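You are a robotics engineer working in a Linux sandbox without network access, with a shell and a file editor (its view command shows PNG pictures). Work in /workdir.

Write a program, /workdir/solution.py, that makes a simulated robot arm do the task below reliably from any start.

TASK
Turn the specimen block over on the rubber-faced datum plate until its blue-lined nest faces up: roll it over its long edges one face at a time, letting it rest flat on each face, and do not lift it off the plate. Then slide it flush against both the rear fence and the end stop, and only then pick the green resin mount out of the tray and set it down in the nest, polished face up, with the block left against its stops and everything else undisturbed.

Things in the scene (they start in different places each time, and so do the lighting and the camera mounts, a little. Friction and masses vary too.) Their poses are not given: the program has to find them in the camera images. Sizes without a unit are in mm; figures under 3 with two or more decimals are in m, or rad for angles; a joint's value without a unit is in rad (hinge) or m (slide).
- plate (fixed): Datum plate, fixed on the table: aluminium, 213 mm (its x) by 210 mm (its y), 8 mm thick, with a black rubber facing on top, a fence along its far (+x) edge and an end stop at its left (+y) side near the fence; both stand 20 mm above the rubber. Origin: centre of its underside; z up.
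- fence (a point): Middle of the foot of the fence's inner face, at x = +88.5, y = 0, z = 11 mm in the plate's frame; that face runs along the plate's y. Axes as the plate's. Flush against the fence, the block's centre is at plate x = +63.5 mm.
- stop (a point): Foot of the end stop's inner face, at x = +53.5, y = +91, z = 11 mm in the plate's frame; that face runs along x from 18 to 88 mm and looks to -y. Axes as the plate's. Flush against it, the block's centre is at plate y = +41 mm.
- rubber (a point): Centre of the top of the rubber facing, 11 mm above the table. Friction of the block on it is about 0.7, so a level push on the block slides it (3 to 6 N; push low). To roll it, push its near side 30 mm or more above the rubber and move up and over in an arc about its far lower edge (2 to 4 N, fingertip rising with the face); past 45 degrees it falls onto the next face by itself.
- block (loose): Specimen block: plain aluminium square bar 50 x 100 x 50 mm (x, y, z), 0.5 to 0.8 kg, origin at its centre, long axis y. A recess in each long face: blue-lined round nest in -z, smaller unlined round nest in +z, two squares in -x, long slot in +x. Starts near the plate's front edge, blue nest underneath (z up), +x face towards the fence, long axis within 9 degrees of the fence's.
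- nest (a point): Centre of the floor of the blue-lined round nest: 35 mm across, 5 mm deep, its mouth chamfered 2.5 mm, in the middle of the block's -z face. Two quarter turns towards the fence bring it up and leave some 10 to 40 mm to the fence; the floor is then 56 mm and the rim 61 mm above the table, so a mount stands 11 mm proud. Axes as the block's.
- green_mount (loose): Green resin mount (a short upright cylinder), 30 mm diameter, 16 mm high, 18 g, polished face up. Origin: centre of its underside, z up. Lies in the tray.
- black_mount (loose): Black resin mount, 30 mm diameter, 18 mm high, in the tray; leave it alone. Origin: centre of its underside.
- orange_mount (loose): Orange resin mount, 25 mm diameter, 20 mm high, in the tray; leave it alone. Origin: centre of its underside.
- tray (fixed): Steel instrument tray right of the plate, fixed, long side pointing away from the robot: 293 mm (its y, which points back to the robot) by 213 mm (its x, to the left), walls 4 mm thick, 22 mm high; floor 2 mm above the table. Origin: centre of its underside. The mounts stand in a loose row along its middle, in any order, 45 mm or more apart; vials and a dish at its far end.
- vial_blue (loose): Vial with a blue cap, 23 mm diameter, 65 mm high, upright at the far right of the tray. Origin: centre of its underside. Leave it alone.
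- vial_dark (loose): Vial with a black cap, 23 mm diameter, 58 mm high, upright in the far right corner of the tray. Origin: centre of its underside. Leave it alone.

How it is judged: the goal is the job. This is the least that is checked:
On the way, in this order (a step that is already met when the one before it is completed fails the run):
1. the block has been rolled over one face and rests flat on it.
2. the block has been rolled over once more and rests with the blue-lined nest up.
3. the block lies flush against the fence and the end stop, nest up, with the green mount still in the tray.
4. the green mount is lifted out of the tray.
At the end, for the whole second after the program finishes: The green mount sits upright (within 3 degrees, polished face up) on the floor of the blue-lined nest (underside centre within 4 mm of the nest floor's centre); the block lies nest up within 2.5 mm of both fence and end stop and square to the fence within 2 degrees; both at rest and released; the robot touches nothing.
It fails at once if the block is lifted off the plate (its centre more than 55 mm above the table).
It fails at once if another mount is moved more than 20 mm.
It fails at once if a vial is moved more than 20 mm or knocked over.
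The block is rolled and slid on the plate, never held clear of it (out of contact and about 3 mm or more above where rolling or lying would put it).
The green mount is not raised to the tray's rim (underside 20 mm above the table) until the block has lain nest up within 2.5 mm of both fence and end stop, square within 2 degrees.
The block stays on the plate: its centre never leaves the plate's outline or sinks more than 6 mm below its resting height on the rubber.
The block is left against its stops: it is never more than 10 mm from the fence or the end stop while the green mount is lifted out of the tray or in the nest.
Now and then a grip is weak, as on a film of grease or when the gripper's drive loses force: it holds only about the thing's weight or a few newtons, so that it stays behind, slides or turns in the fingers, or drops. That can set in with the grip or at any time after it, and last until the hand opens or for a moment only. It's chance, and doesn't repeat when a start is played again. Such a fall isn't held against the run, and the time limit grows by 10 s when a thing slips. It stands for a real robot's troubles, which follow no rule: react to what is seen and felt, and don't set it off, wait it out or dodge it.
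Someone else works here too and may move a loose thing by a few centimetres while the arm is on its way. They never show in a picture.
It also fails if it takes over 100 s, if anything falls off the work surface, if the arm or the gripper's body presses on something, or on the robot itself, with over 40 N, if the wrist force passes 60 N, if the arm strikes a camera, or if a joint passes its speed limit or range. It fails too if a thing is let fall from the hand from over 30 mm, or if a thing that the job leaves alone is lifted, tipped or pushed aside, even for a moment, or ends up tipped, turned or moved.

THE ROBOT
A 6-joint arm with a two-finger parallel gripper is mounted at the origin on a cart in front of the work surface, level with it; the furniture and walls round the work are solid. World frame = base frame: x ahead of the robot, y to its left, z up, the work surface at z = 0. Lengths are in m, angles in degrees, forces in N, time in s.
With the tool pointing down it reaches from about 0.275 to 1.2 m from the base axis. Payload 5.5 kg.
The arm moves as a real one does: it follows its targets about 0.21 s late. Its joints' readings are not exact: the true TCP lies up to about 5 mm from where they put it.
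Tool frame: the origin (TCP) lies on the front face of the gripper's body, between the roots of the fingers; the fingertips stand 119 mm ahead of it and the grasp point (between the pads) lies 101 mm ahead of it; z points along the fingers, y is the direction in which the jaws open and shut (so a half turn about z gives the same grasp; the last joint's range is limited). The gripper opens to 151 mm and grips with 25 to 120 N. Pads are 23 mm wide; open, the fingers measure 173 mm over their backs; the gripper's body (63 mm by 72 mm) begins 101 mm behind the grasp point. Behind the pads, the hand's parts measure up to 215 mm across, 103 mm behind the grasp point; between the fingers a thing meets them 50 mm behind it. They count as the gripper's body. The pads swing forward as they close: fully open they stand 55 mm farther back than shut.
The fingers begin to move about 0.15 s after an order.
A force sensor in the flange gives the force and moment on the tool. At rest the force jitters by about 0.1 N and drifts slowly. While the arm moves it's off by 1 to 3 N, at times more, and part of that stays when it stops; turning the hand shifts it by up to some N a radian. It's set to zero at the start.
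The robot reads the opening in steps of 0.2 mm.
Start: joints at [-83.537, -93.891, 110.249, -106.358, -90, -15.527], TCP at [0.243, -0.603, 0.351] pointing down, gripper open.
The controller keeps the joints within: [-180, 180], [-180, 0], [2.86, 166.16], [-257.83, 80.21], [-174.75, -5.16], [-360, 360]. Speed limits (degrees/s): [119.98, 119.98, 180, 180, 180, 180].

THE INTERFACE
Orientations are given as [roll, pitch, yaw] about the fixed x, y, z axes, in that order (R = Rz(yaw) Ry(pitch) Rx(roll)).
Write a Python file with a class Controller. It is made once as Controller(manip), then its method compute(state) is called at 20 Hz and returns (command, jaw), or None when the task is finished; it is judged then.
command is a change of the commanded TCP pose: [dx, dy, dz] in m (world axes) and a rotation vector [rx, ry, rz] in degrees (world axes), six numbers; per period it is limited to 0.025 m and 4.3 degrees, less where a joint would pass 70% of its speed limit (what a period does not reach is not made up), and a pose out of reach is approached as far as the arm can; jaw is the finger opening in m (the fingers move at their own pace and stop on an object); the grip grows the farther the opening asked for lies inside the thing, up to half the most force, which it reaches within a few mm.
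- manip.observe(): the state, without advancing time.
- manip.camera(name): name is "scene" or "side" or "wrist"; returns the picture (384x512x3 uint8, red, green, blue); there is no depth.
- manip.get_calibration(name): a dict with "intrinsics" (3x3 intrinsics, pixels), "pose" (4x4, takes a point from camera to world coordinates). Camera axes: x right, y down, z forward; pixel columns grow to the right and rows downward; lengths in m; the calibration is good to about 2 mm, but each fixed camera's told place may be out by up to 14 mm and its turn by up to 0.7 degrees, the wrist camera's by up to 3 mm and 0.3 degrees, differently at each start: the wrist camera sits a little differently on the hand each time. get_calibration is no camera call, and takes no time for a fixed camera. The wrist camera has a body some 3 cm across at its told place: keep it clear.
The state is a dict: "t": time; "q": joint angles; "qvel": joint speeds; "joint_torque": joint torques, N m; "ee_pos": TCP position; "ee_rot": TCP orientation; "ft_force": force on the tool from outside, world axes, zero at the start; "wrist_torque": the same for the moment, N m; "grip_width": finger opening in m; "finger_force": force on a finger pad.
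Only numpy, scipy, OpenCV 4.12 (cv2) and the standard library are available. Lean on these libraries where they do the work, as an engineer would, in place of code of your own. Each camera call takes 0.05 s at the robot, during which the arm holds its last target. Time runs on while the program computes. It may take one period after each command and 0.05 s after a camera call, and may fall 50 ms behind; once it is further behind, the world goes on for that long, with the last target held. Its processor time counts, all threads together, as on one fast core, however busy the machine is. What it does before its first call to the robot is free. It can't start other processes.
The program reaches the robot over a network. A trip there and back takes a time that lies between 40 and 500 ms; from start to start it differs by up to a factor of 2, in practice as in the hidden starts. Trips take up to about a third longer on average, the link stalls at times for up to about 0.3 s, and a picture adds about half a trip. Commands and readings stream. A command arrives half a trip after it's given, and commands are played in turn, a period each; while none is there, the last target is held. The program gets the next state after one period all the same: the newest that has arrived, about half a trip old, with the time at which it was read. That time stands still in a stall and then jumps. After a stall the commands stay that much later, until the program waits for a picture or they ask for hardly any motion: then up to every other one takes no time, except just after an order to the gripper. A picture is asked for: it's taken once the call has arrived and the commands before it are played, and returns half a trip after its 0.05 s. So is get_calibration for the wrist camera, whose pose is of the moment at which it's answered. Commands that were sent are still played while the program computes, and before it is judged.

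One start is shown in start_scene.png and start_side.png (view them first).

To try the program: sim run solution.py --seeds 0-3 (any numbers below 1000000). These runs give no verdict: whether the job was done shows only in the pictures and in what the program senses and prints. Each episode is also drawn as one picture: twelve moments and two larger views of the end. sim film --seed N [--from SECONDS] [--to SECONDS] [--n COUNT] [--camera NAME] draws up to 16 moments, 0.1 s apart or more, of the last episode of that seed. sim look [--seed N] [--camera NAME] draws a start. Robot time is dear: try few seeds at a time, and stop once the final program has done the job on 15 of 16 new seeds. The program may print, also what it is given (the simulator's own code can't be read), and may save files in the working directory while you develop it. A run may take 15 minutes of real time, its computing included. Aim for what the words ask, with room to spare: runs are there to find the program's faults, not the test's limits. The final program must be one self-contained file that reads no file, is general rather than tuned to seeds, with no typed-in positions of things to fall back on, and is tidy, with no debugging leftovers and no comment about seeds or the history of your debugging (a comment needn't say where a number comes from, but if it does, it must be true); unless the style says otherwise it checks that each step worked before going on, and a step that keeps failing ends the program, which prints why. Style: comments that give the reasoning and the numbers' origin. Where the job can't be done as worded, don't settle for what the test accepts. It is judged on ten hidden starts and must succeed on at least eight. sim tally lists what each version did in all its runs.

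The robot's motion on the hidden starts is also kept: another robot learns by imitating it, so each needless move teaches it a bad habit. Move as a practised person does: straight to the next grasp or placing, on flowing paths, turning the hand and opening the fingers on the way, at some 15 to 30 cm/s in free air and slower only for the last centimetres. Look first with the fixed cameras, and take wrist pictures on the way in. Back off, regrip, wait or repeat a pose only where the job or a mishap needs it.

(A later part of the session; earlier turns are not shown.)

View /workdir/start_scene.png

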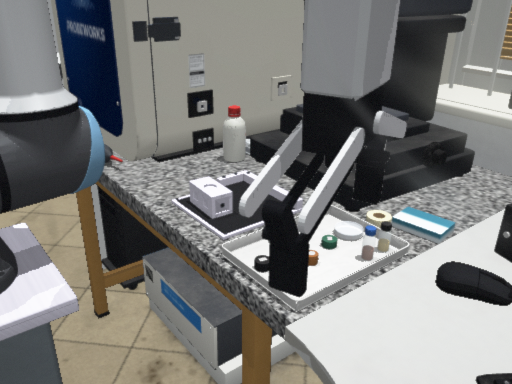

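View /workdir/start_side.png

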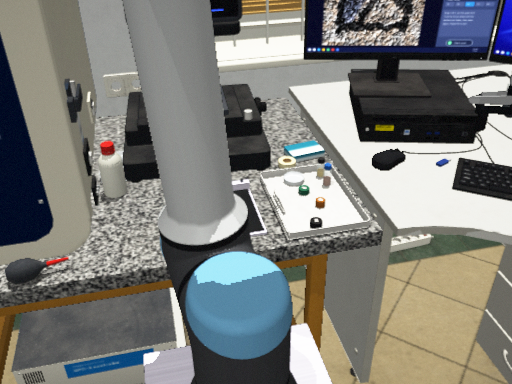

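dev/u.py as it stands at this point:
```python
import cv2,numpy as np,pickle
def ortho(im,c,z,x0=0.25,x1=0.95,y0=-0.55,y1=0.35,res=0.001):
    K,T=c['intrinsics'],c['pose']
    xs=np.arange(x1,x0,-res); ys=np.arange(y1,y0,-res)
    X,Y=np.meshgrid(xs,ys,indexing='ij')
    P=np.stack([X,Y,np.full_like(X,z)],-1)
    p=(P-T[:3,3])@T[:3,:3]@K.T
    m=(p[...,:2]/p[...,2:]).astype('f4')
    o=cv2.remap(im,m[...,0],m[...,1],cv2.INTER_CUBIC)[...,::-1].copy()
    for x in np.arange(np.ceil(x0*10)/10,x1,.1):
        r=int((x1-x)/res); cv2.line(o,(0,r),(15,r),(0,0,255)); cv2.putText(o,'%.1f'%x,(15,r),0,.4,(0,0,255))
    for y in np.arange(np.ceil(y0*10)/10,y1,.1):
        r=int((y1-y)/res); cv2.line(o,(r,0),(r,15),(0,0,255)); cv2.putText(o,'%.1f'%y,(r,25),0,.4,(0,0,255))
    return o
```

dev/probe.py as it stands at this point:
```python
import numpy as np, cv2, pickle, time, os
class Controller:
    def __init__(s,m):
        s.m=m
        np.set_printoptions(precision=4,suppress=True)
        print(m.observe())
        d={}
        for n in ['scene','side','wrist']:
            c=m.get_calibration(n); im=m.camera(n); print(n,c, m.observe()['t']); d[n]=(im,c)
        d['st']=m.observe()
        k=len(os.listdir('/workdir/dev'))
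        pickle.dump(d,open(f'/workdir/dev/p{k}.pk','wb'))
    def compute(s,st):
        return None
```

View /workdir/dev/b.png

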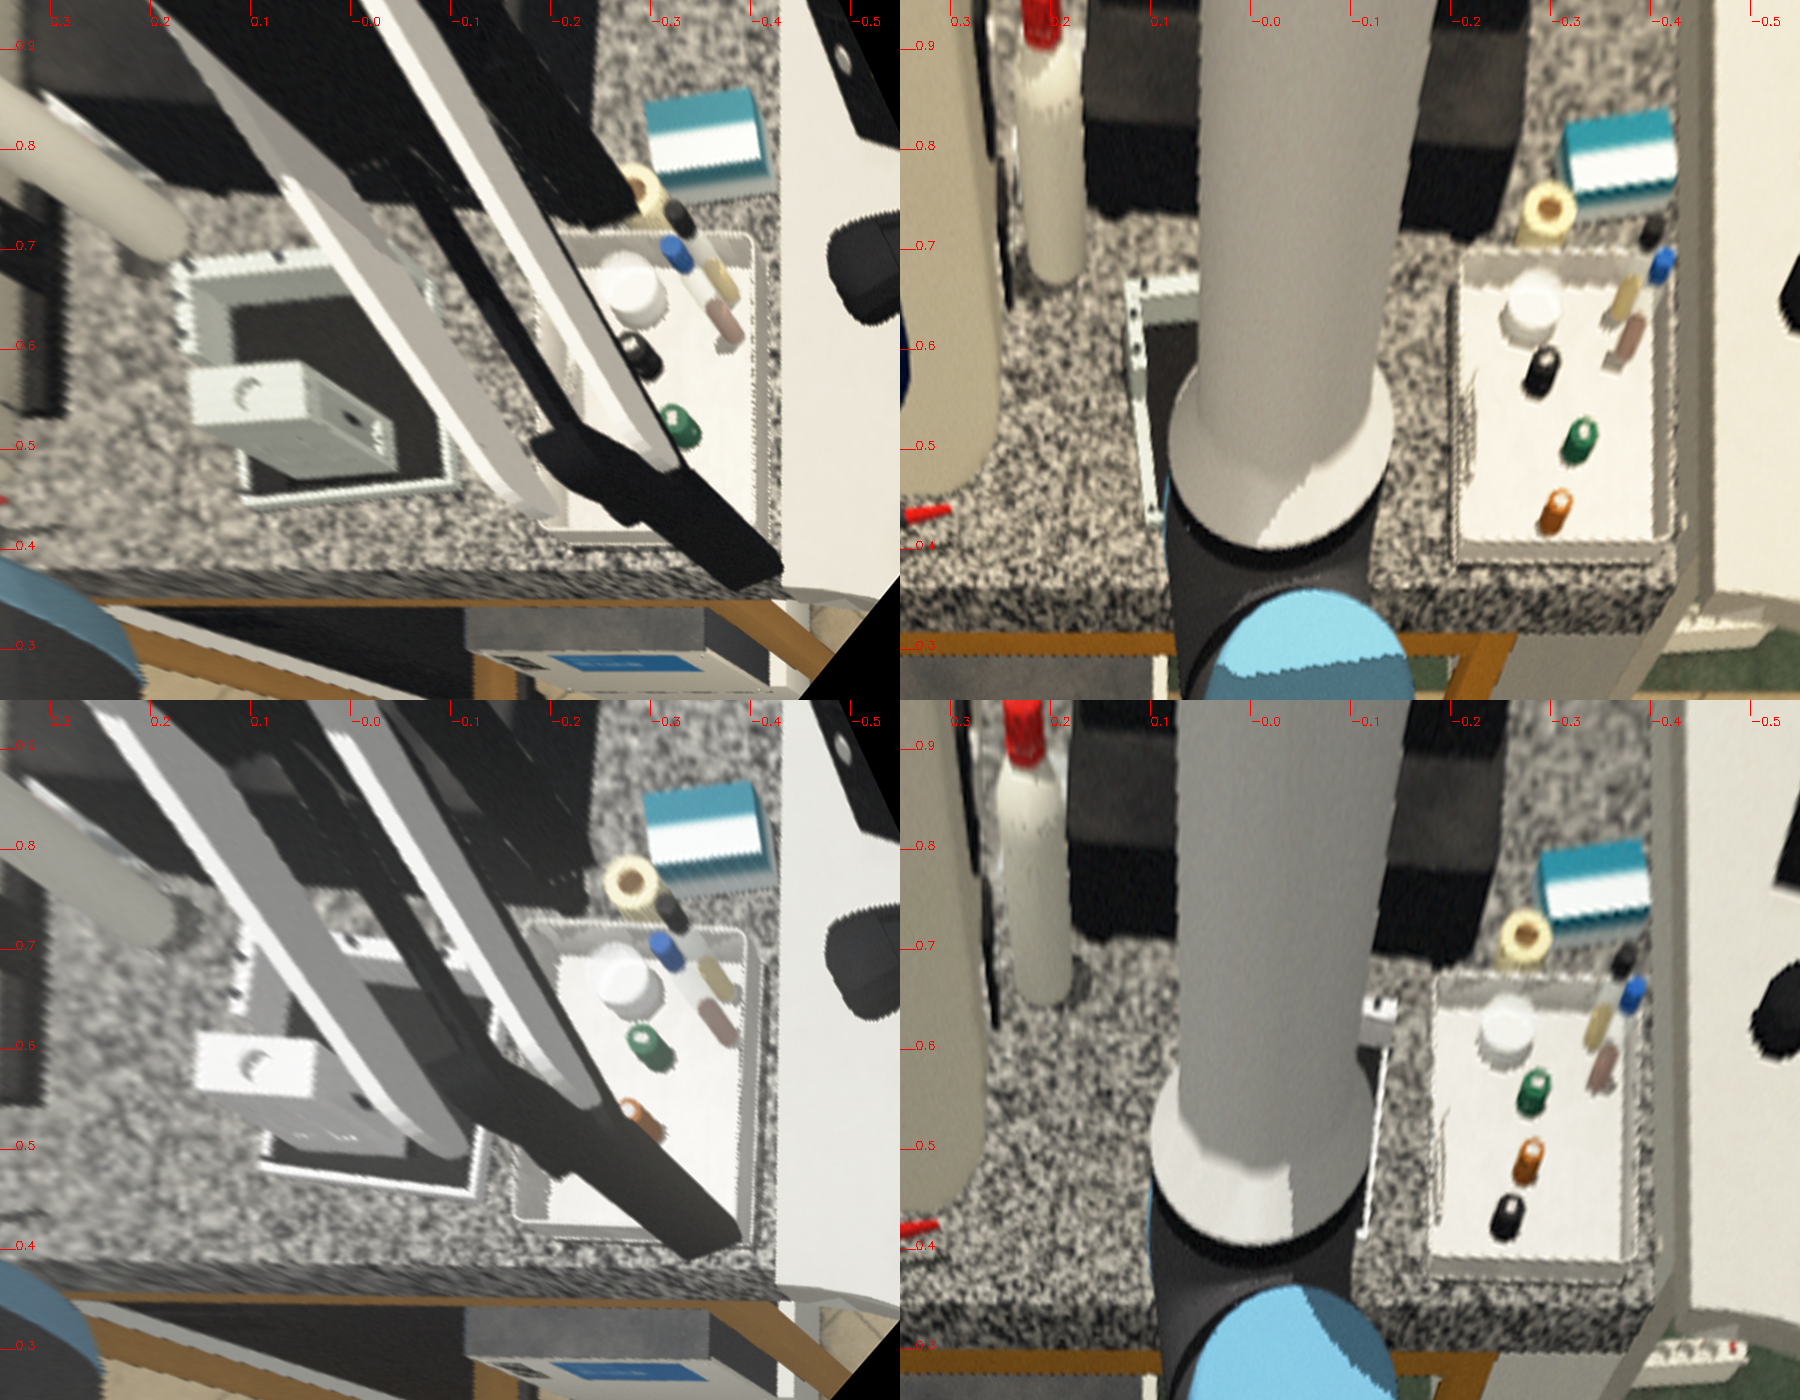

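```bash
cd /workdir; cat > dev/probe2.py <<'E'
import numpy as np, cv2, pickle, time, os
from scipy.spatial.transform import Rotation as Rot
class Controller:
    def __init__(s,m):
        s.m=m; s.st=m.observe(); s.p=np.r_[s.st['ee_pos'],s.st['ee_rot'][2]]; s.jaw=.15; s.g=s.run(); s.log=[]; s.pics=[]
    def compute(s,st):
        s.st=st; s.log.append((st,s.p.copy(),s.jaw))
        return next(s.g,None)
    def go(s,p,T,jaw):
        a=s.p.copy(); n=int(T*20); s.jaw=jaw
        for i in range(1,n+13):
            u=min(1,i/n); q=a+(np.array(p)-a)*(10*u**3-15*u**4+6*u**5); d=q-s.p; s.p=q
            yield np.r_[d[:3],0,0,d[3]],s.jaw
    def snap(s,names=('scene','side','wrist')):
        d={}
        for n in names:
            d[n]=(s.m.camera(n),s.m.get_calibration(n))
        d['st']=s.m.observe(); d['p']=s.p.copy(); s.pics.append(d)
    def run(s):
        s.snap()
        yield from s.go([.49,0,.33,0],3,.06); s.snap()
        yield from s.go([.44,0,.23,0],1.5,.06); s.snap()
        yield from s.go([.53,0,.22,0],1.5,.0); s.snap()
        yield from s.go([.47,-.29,.22,0],2,.055); s.snap()
        yield from s.go([.25,-.55,.35,0],2,.0); s.snap()
        yield from s.go([.25,-.55,.35,-38],1,.0); s.snap()
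        yield from s.go([.25,-.55,.35,-38],1,.06); s.snap()
        k=len([f for f in os.listdir('/workdir/dev') if f.startswith('q')])
        pickle.dump((s.pics,s.log),open(f'/workdir/dev/q{k}.pk','wb'))
E
sim run dev/probe2.py --seeds 2; cd dev; python3 -c "
from u import *
P,L=pickle.load(open('q0.pk','rb'))
r=[np.hstack([d[n][0][...,::-1] for n in ['scene','side','wrist']]) for d in P[1:]]
cv2.imwrite('a.png',np.vstack(r[:4]));cv2.imwrite('b.png',np.vstack(r[4:]))
np.set_printoptions(precision=4,suppress=True,linewidth=200)
for st,p,j in L[:85:2]: print(round(st['t'],3),p,st['ee_pos'],st['ee_rot'][2].round(2),st['grip_width'],st['ft_force'].round(2))
for d in P: print(d['p'],d['st']['ee_pos'],d['st']['grip_width'],d['st']['ft_force'],d['st']['q'])
"
```

View /workdir/dev/a.png

View /workdir/dev/b.png

```text
seed 2: ran (21.77 s)
  peaks (forces smoothed over 0.04 s; joint_speed as a share of its limit): {'wrist_N': 0.92, 'joint_speed': 0.38}
seed 2 drawn, picture: /workdir/pics/film_3_2.png
1 run
0.0 [  0.2434  -0.6027   0.3507 -68.0101] [ 0.2434 -0.6027  0.3507] -68.01 0.150898 [0. 0. 0.]
0.592 [  0.2435  -0.6025   0.3507 -67.9861] [ 0.2434 -0.6027  0.3507] -68.01 0.150898 [ 0.09 -0.24 -0.12]
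0.692 [  0.244   -0.6011   0.3507 -67.8282] [ 0.2434 -0.6027  0.3507] -68.01 0.150898 [ 0.16  0.2  -0.14]
0.792 [  0.2455  -0.5976   0.3505 -67.4279] [ 0.2435 -0.6025  0.3507] -67.98 0.142747 [-0.13 -0.35  0.26]
0.892 [  0.2481  -0.5911   0.3503 -66.7032] [ 0.2439 -0.6015  0.3507] -67.87 0.12958 [ 0.03 -0.65  0.49]
0.992 [  0.2521  -0.5813   0.35   -65.5961] [ 0.2449 -0.599   0.3506] -67.59 0.11286 [ 0.01 -0.46  0.13]
1.092 [  0.2577  -0.5678   0.3495 -64.0709] [ 0.2469 -0.5942  0.3504] -67.04 0.093005 [-0.36 -1.16  0.51]
1.192 [  0.2648  -0.5505   0.3489 -62.112 ] [ 0.2501 -0.5864  0.3501] -66.16 0.07524 [-0.92 -1.83  0.41]
1.292 [  0.2734  -0.5293   0.3482 -59.7218] [ 0.2547 -0.5753  0.3497] -64.91 0.060610000000000004 [ 0.08 -1.88 -0.  ]
1.392 [  0.2836  -0.5044   0.3473 -56.919 ] [ 0.2606 -0.561   0.3494] -63.3 0.059983 [-0.27 -1.5  -0.9 ]
1.492 [  0.2951  -0.4762   0.3464 -53.7364] [ 0.268  -0.5434  0.3488] -61.3 0.059983 [ 0.43 -1.09 -0.71]
1.592 [  0.3079  -0.4451   0.3453 -50.2187] [ 0.2771 -0.5217  0.3482] -58.86 0.059983 [-0.11  0.5  -0.  ]
1.692 [  0.3217  -0.4114   0.3441 -46.421 ] [ 0.2877 -0.4965  0.3474] -56.01 0.059983 [-0.05 -1.08 -0.68]
1.792 [  0.3362  -0.3758   0.3429 -42.4061] [ 0.2996 -0.4679  0.3465] -52.78 0.059983 [-0.51 -0.6  -0.66]
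1.892 [  0.3513  -0.3389   0.3416 -38.2431] [ 0.3128 -0.4365  0.3455] -49.24 0.059983 [-0.44 -0.44  1.11]
1.992 [  0.3667  -0.3014   0.3404 -34.005 ] [ 0.3269 -0.4028  0.3444] -45.44 0.059983 [-1.54  0.71 -0.83]
2.092 [  0.3821  -0.2638   0.3391 -29.767 ] [ 0.3417 -0.3674  0.3431] -41.44 0.059983 [ 0.49  0.23 -0.14]
2.192 [  0.3972  -0.2269   0.3378 -25.604 ] [ 0.3569 -0.3308  0.3418] -37.31 0.059983 [-0.06  1.62  0.2 ]
2.292 [  0.4117  -0.1913   0.3366 -21.5891] [ 0.3723 -0.2937  0.3404] -33.12 0.059983 [ 1.33  1.04 -0.8 ]
2.392 [  0.4255  -0.1577   0.3354 -17.7914] [ 0.3875 -0.2568  0.3391] -28.94 0.059983 [-0.9   1.34 -0.16]
2.492 [  0.4382  -0.1265   0.3343 -14.2737] [ 0.4023 -0.2207  0.3377] -24.85 0.059983 [-0.45  1.24  0.04]
2.592 [  0.4498  -0.0983   0.3334 -11.0911] [ 0.4163 -0.186   0.3365] -20.93 0.059983 [0.37 1.73 0.38]
2.692 [ 0.4599 -0.0735  0.3325 -8.2883] [ 0.4295 -0.1533  0.3353] -17.23 0.059983 [-0.34  1.37 -0.63]
2.792 [ 0.4686 -0.0523  0.3318 -5.8981] [ 0.4416 -0.1231  0.3343] -13.81 0.059983 [ 0.14  1.71 -2.  ]
2.892 [ 0.4757 -0.0349  0.3312 -3.9391] [ 0.4524 -0.0958  0.3333] -10.74 0.059983 [-1.2   2.49 -0.66]
2.992 [ 0.4812 -0.0214  0.3307 -2.4139] [ 0.4619 -0.0719  0.3325] -8.04 0.059983 [0.77 1.33 0.41]
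3.092 [ 0.4853 -0.0116  0.3304 -1.3069] [ 0.4699 -0.0515  0.3318] -5.76 0.059983 [ 0.43  2.69 -0.1 ]
3.192 [ 0.4879 -0.0052  0.3302 -0.5822] [ 0.4764 -0.0349  0.3312] -3.89 0.059983 [-0.31  1.91 -0.01]
3.292 [ 0.4893 -0.0016  0.3301 -0.1819] [ 0.4814 -0.022   0.3308] -2.45 0.059983 [ 0.43  1.62 -0.36]
3.392 [ 0.4899 -0.0002  0.33   -0.0239] [ 0.4851 -0.0126  0.3304] -1.41 0.059983 [0.16 1.7  0.36]
3.492 [0.49 0.   0.33 0.  ] [ 0.4875 -0.0065  0.3302] -0.72 0.059983 [-0.48  1.66 -0.02]
3.592 [0.49 0.   0.33 0.  ] [ 0.4888 -0.0029  0.3301] -0.32 0.059983 [0.21 1.4  0.22]
3.692 [0.49 0.   0.33 0.  ] [ 0.4895 -0.0012  0.33  ] -0.13 0.059983 [-0.15  1.6   0.26]
3.792 [0.49 0.   0.33 0.  ] [ 0.4898 -0.0005  0.33  ] -0.05 0.059983 [-0.35  1.55  0.13]
3.892 [0.49 0.   0.33 0.  ] [ 0.4899 -0.0002  0.33  ] -0.02 0.059983 [-0.28  1.71  0.27]
3.992 [0.49 0.   0.33 0.  ] [ 0.49   -0.0001  0.33  ] -0.01 0.059983 [-0.24  1.41  0.06]
4.092 [0.49 0.   0.33 0.  ] [ 0.49 -0.    0.33] -0.0 0.059983 [-0.18  1.37  0.63]
4.725 [0.4899 0.     0.3297 0.    ] [ 0.49 -0.    0.33] -0.0 0.059983 [-0.2   1.32  0.44]
4.825 [0.489  0.     0.3281 0.    ] [ 0.49 -0.    0.33] -0.0 0.059983 [-0.21  1.54  0.11]
4.925 [0.4871 0.     0.3242 0.    ] [ 0.4899 -0.      0.3298] -0.0 0.059983 [-0.34  1.28  0.57]
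5.025 [0.4839 0.     0.3178 0.    ] [ 0.4894 -0.      0.3288] -0.0 0.059983 [0.21 1.33 0.3 ]
5.125 [0.4795 0.     0.309  0.    ] [ 0.4881 -0.      0.3262] 0.0 0.059983 [0.25 1.13 0.4 ]
5.225 [0.4741 0.     0.2983 0.    ] [ 0.4858 -0.0001  0.3216] 0.0 0.059983 [-0.07  1.69  0.22]
[  0.2434  -0.6027   0.3507 -68.0101] [ 0.2434 -0.6027  0.3507] 0.150898 [ 0.0151 -0.1897  0.1195] [ -83.5372  -93.8907  110.2486 -106.3581  -90.      -15.5271]
[0.49 0.   0.33 0.  ] [ 0.49 -0.    0.33] 0.059983 [-0.0937  1.5271  0.0851] [ -20.7997 -110.4748  125.104  -104.6293  -90.0002  -20.7996]
[0.44 0.   0.23 0.  ] [ 0.44 -0.    0.23] 0.059983 [-0.1179  1.6567  0.0841] [ -23.2943 -112.6379  137.0188 -114.3811  -90.0002  -23.2944]
[0.53 0.   0.22 0.  ] [ 0.53 -0.    0.22] 0.0 [-0.5575  1.4027  0.1351] [ -19.1657 -100.9039  130.4842 -119.5806  -90.0002  -19.1656]
[ 0.47 -0.29  0.22  0.  ] [ 0.47 -0.29  0.22] 0.054967 [ 0.0819  1.8998 -0.0801] [ -50.0402  -98.4325  128.5266 -120.0944  -90.0001  -50.0402]
[ 0.25 -0.55  0.35  0.  ] [ 0.25 -0.55  0.35] -0.0 [0.0985 1.8374 0.1209] [ -82.2948  -98.5059  114.3816 -105.8759  -89.9998  -82.2948]
[  0.25  -0.55   0.35 -38.  ] [ 0.25 -0.55  0.35] -0.0 [0.6103 1.0317 0.0423] [ -82.2947  -98.5058  114.3815 -105.8758  -90.0001  -44.295 ]
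[  0.25  -0.55   0.35 -38.  ] [ 0.25 -0.55  0.35] 0.059983 [ 0.3326  0.9109 -0.0489] [ -82.2946  -98.5058  114.3815 -105.8758  -90.0001  -44.2946]
```

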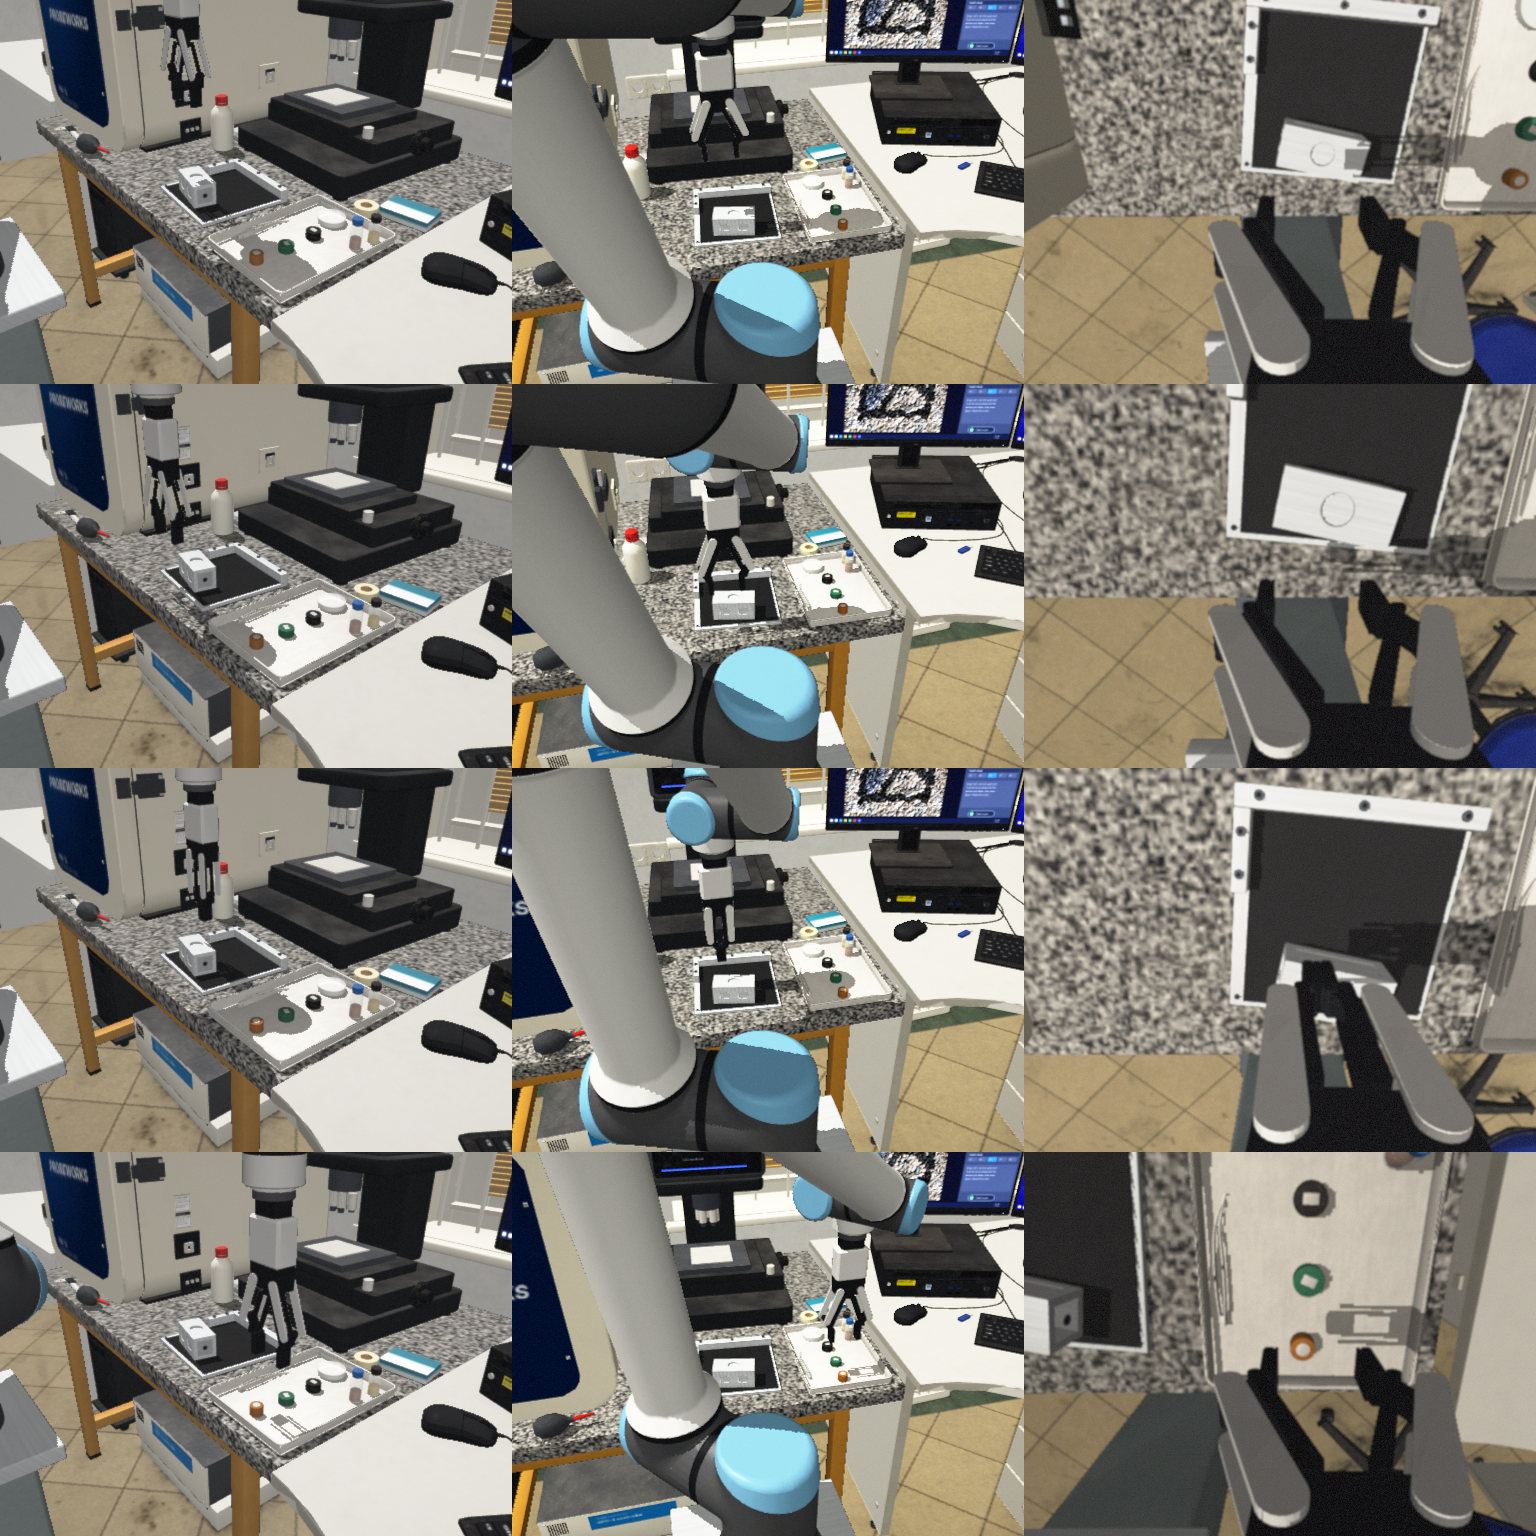

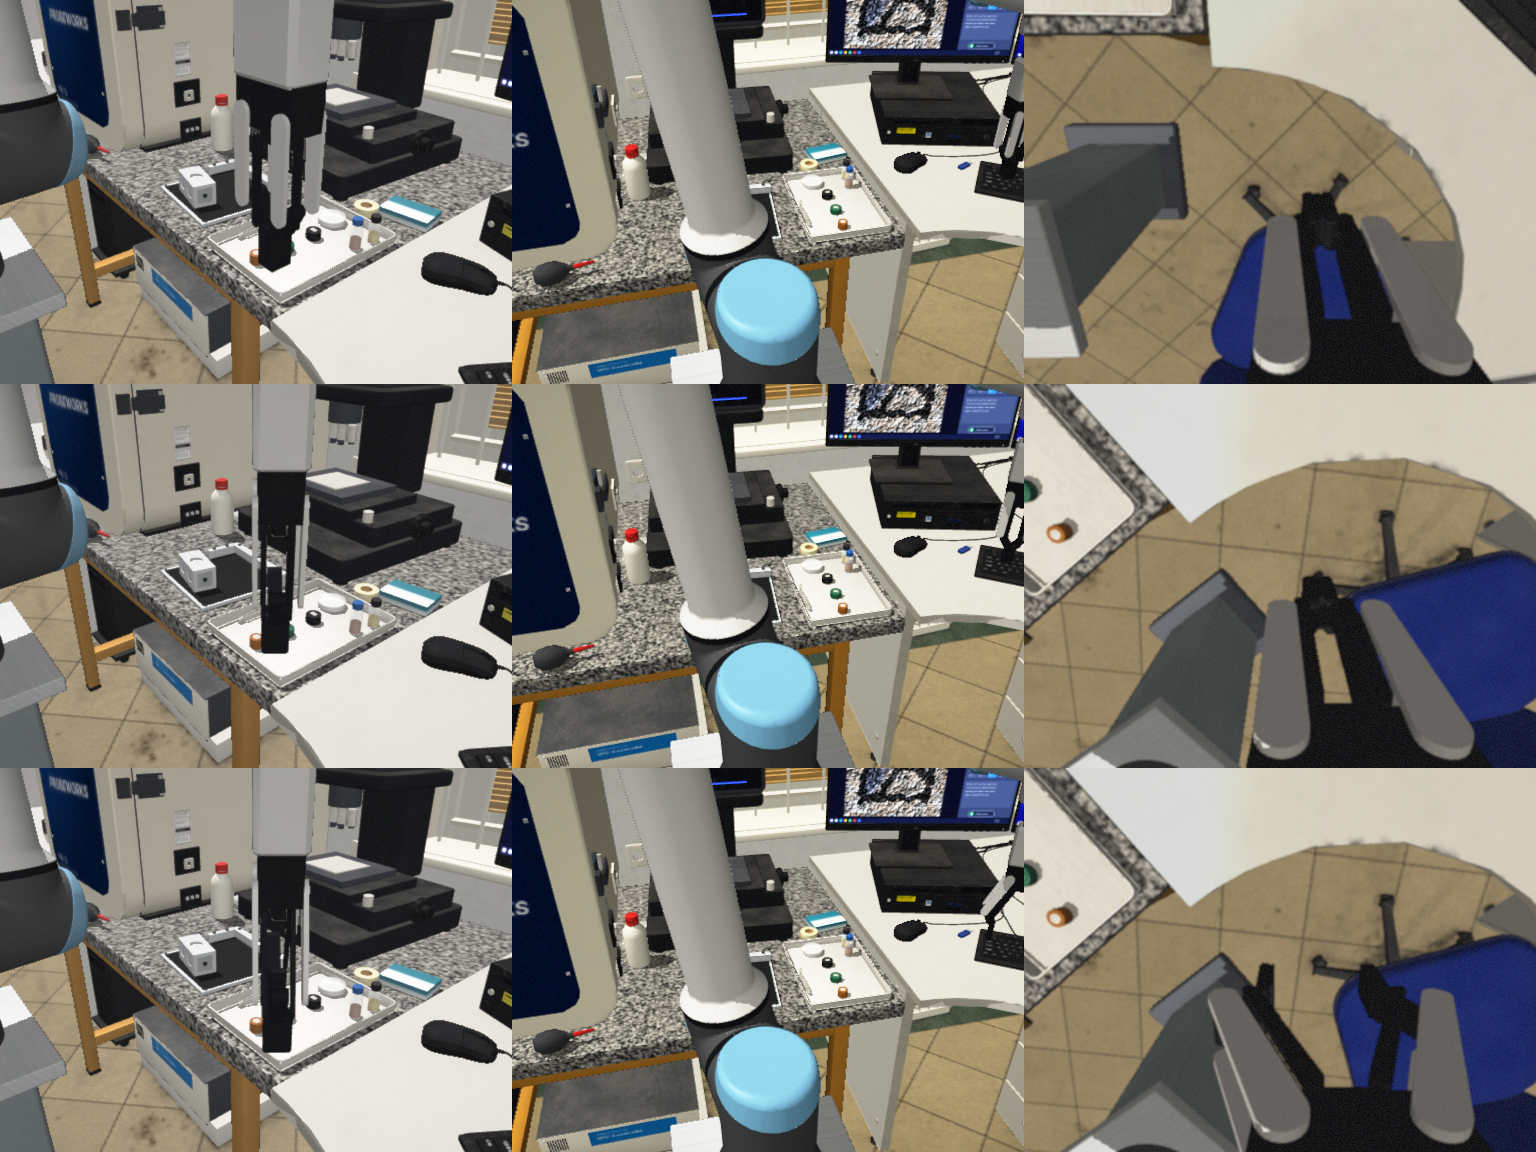

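```bash
cd /workdir/dev; python3 -c "
from u import *
P,L=pickle.load(open('q0.pk','rb'))
def z(im,x0,y0,w,h,f,g=1): return cv2.resize((255*(im[y0:y0+h,x0:x0+w,::-1]/255.)**g).astype('u1'),None,fx=f,fy=f,interpolation=cv2.INTER_CUBIC)
a=np.hstack([z(P[3]['wrist'][0],190,0,300,300,3),z(P[1]['wrist'][0],200,0,225,225,4)])
b=np.hstack([z(P[5]['scene'][0],200,130,150,150,6,.5),z(P[2]['side'][0],160,120,150,150,6,.7)])
cv2.imwrite('a.png',np.vstack([a,b]))
from scipy.spatial.transform import Rotation as R
np.set_printoptions(precision=5,suppress=True)
for d in P:
  T=np.eye(4);T[:3,:3]=R.from_euler('xyz',d['st']['ee_rot'],degrees=True).as_matrix();T[:3,3]=d['st']['ee_pos']
  print((np.linalg.inv(T)@d['wrist'][1]['pose'])[:3].ravel())
"
```

View /workdir/dev/a.png

```text
[-0.00019 -0.93575 -0.35268  0.09669  1.      -0.00009 -0.0003  -0.02252
  0.00024 -0.35268  0.93575 -0.10577]
[-0.00019 -0.93575 -0.35267  0.09669  1.      -0.00009 -0.0003  -0.02252
  0.00024 -0.35267  0.93575 -0.10577]
[-0.0002  -0.93575 -0.35267  0.09669  1.      -0.0001  -0.0003  -0.02252
  0.00024 -0.35267  0.93575 -0.10577]
[-0.00019 -0.93574 -0.35268  0.09669  1.      -0.00009 -0.0003  -0.02252
  0.00025 -0.35268  0.93574 -0.10576]
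[-0.0002  -0.93575 -0.35267  0.09669  1.      -0.0001  -0.0003  -0.02252
  0.00025 -0.35267  0.93575 -0.10577]
[-0.00019 -0.93575 -0.35268  0.09669  1.      -0.0001  -0.0003  -0.02252
  0.00025 -0.35268  0.93575 -0.10577]
[-0.0002  -0.93575 -0.35267  0.09669  1.      -0.0001  -0.0003  -0.02252
  0.00024 -0.35267  0.93575 -0.10577]
[-0.00019 -0.93575 -0.35267  0.09669  1.      -0.0001  -0.0003  -0.02252
  0.00024 -0.35267  0.93575 -0.10577]
```

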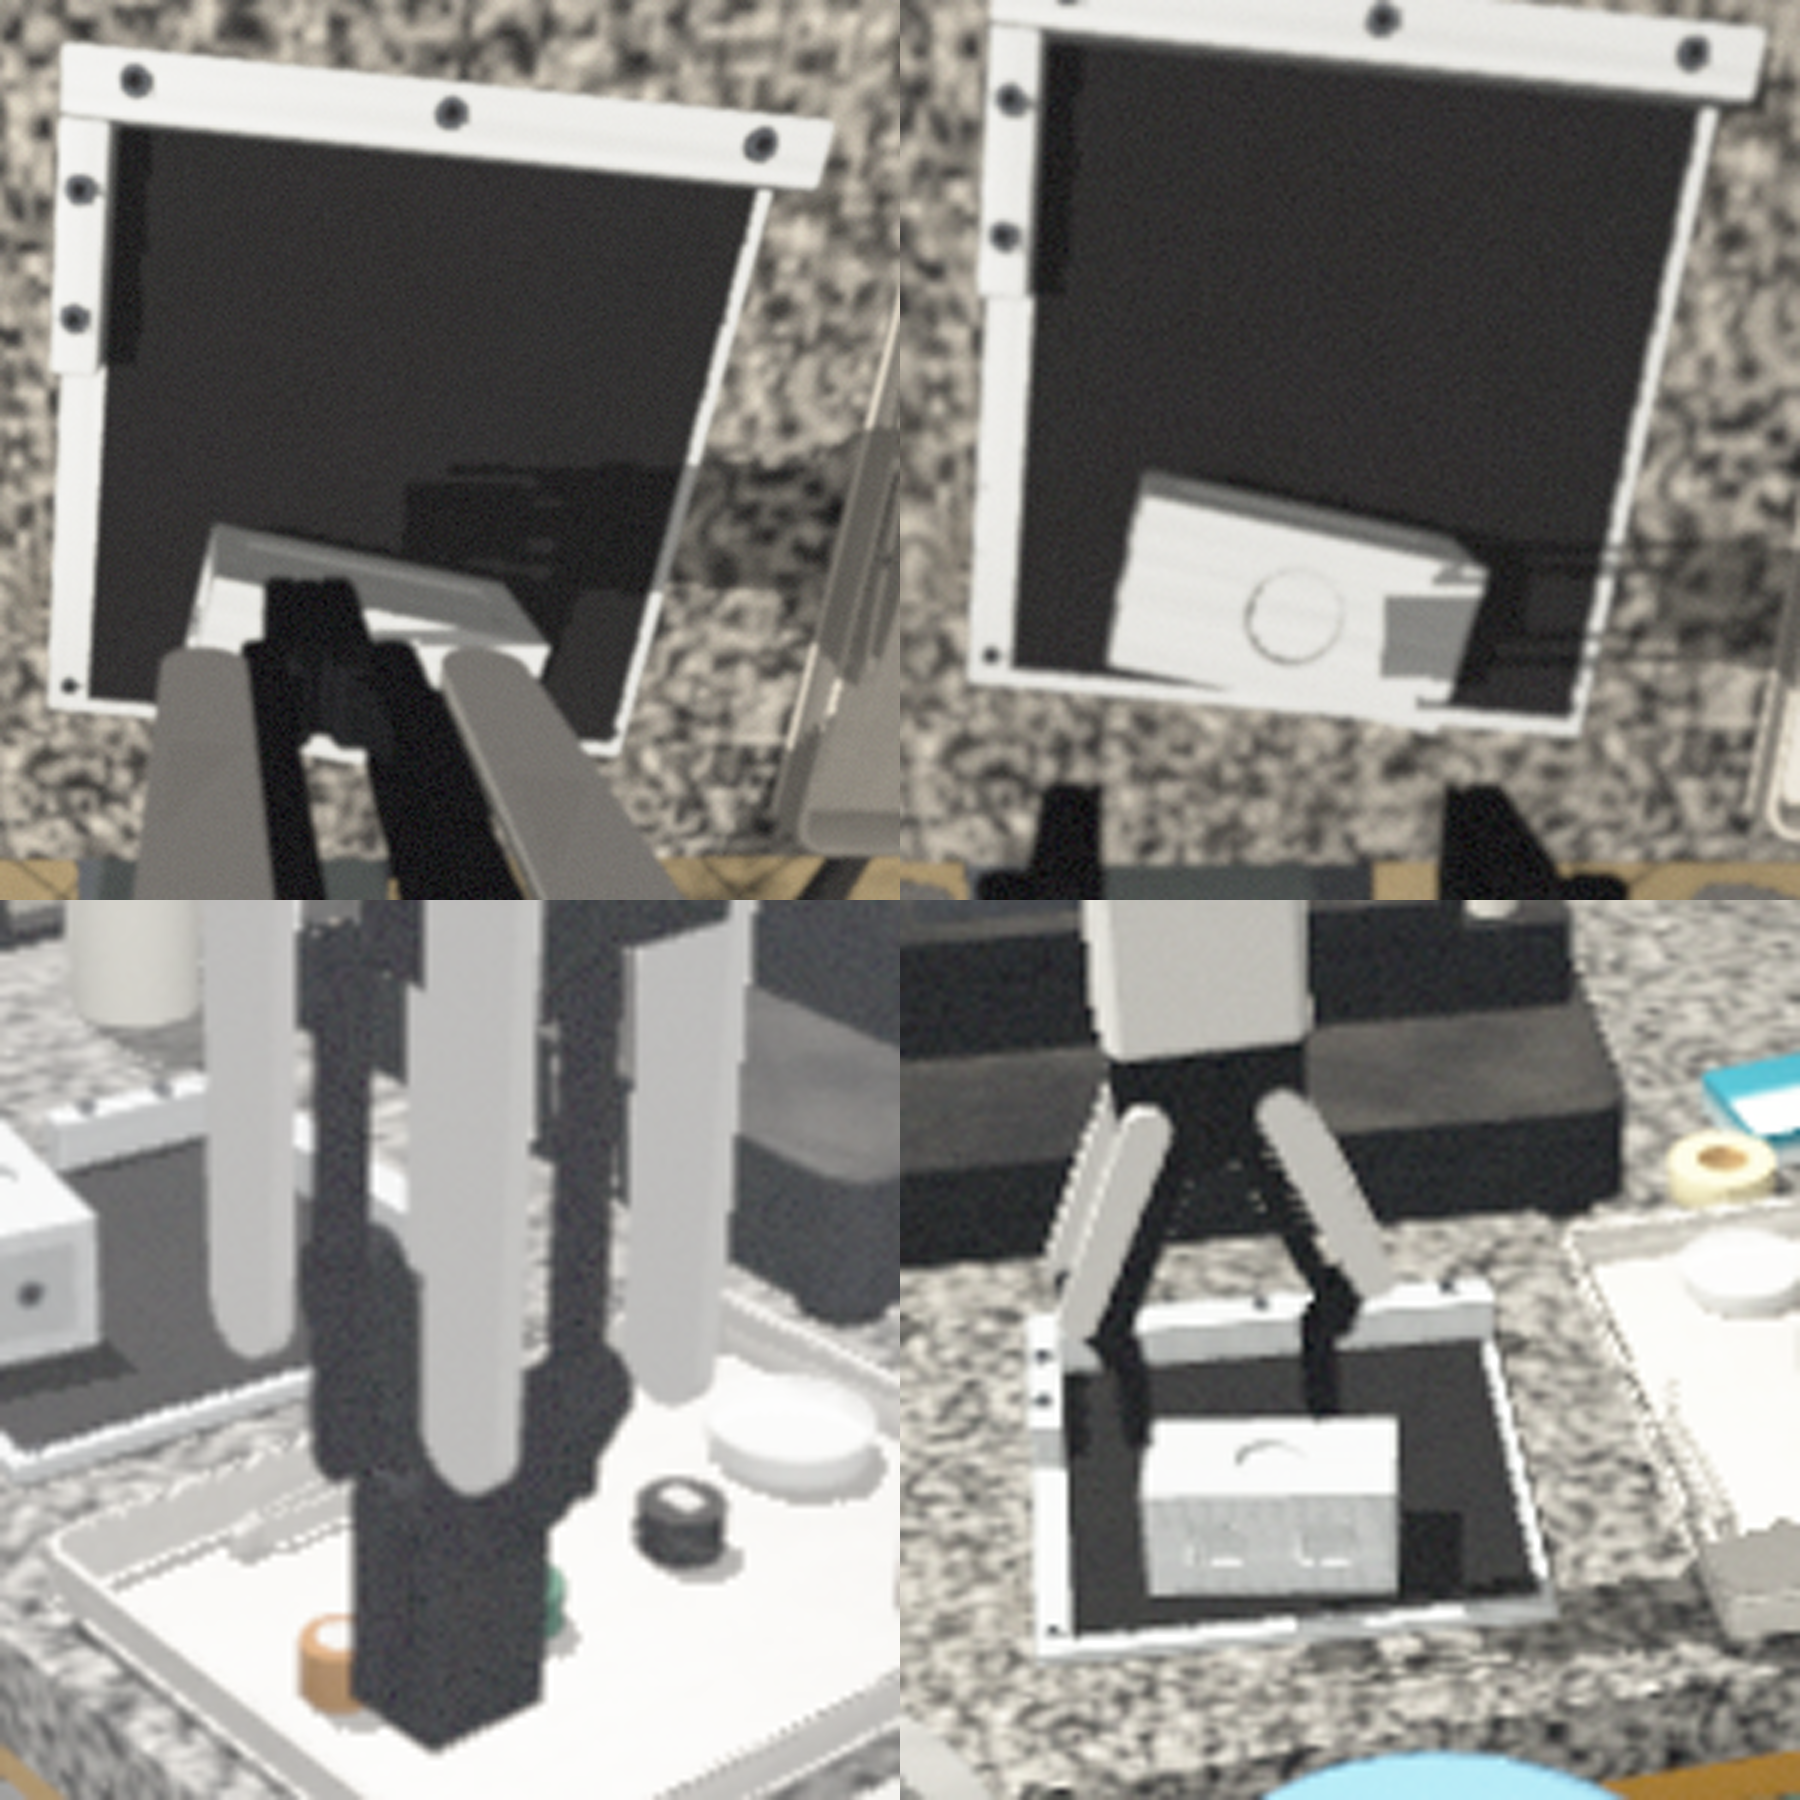

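```bash
cd /workdir; cat > dev/probe.py <<'E'
import pickle, os
class Controller:
    def __init__(s,m):
        d={n:(m.camera(n),m.get_calibration(n)) for n in ['scene','side']}
        d['st']=m.observe()
        k=len([f for f in os.listdir('/workdir/dev') if f.startswith('s_')])
        pickle.dump(d,open(f'/workdir/dev/s_{os.getpid()}_{k}.pk','wb')); print(k,d['st']['t'])
    def compute(s,st):
        return None
E
sim run dev/probe.py --seeds 3-14 | grep -v peaks | tr '\n' ' '; cd dev; python3 -c "
from u import *
import glob
from scipy.optimize import least_squares
P,L=pickle.load(open('q0.pk','rb'))
def bp(d,uv,z):
  K,T=d['wrist'][1]['intrinsics'],d['wrist'][1]['pose']; r=T[:3,:3]@np.linalg.solve(K,[*uv,1]); return T[:3,3]+r*(z-T[2,3])/r[2]
d=P[3]
f=lambda x,y:(190+(x+.5)/3-.5,(y+.5)/3-.5)
pts={'fence far L':(62,43,.031),'fence far R':(834,121,.031),'fence near R':(816,188,.031),'fence near L':(59,115,.031),'inner':(112,123,.031),'stop end':(100,374,.031),'stop endL':(54,372,.031),'rub NL':(90,698,.011),'rub NR':(614,740,.011),'rub FR':(758,189,.011),'pl NL':(49,706,.008),'pl NR':(620,753,.008)}
W={k:bp(d,f(*v[:2]),v[2]) for k,v in pts.items()}
a=W['fence far L']-W['fence far R']; ey=a[:2]/np.linalg.norm(a); ex=np.array([ey[1],-ey[0]]); o=(W['fence far L']+W['fence far R'])[:2]/2-.1065*ex
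print(o,ex)
for k,v in W.items(): print(k,((v[:2]-o)@np.c_[ex,ey]*1000).round(1))
ims=[ortho(*pickle.load(open(f,'rb'))['scene'],.011,.35,.8,-.2,.25) for f in sorted(glob.glob('s_*'))]
cv2.imwrite('a.png',np.vstack([np.hstack(ims[i:i+4]) for i in (0,4,8)]))
"
```

View /workdir/dev/a.png

```text
seed 3: ran (1.61 s)   printed:     0 0.275 seed 4: ran (1.62 s)   printed:     2 0.2917 seed 5: ran (1.76 s)   printed:     1 0.4 seed 6: ran (1.72 s)   printed:     3 0.3667 seed 7: ran (1.62 s)   printed:     4 0.2917 seed 8: ran (1.72 s)   printed:     6 0.375 seed 9: ran (1.59 s)   printed:     5 0.2583 seed 10: ran (1.64 s)   printed:     7 0.3 seed 11: ran (1.61 s)   printed:     8 0.275 seed 12: ran (1.75 s)   printed:     9 0.3917 seed 13: ran (1.6 s)   printed:     11 0.2667 seed 14: ran (1.63 s)   printed:     10 0.3 12 run [ 0.54784262 -0.03318085] [ 0.9959066  -0.09038825]
fence far L [106.5 104.7]
fence far R [ 106.5 -104.7]
fence near R [  89.5 -105. ]
fence near L [ 89.  104.8]
inner [88.3 90.4]
stop end [20.2 90.1]
stop endL [ 19.6 103.7]
rub NL [-98.8  89.6]
rub NR [ -98.7 -100.4]
rub FR [ 88.7 -99.3]
pl NL [-105.   104.4]
pl NR [-105.5 -105.5]
```

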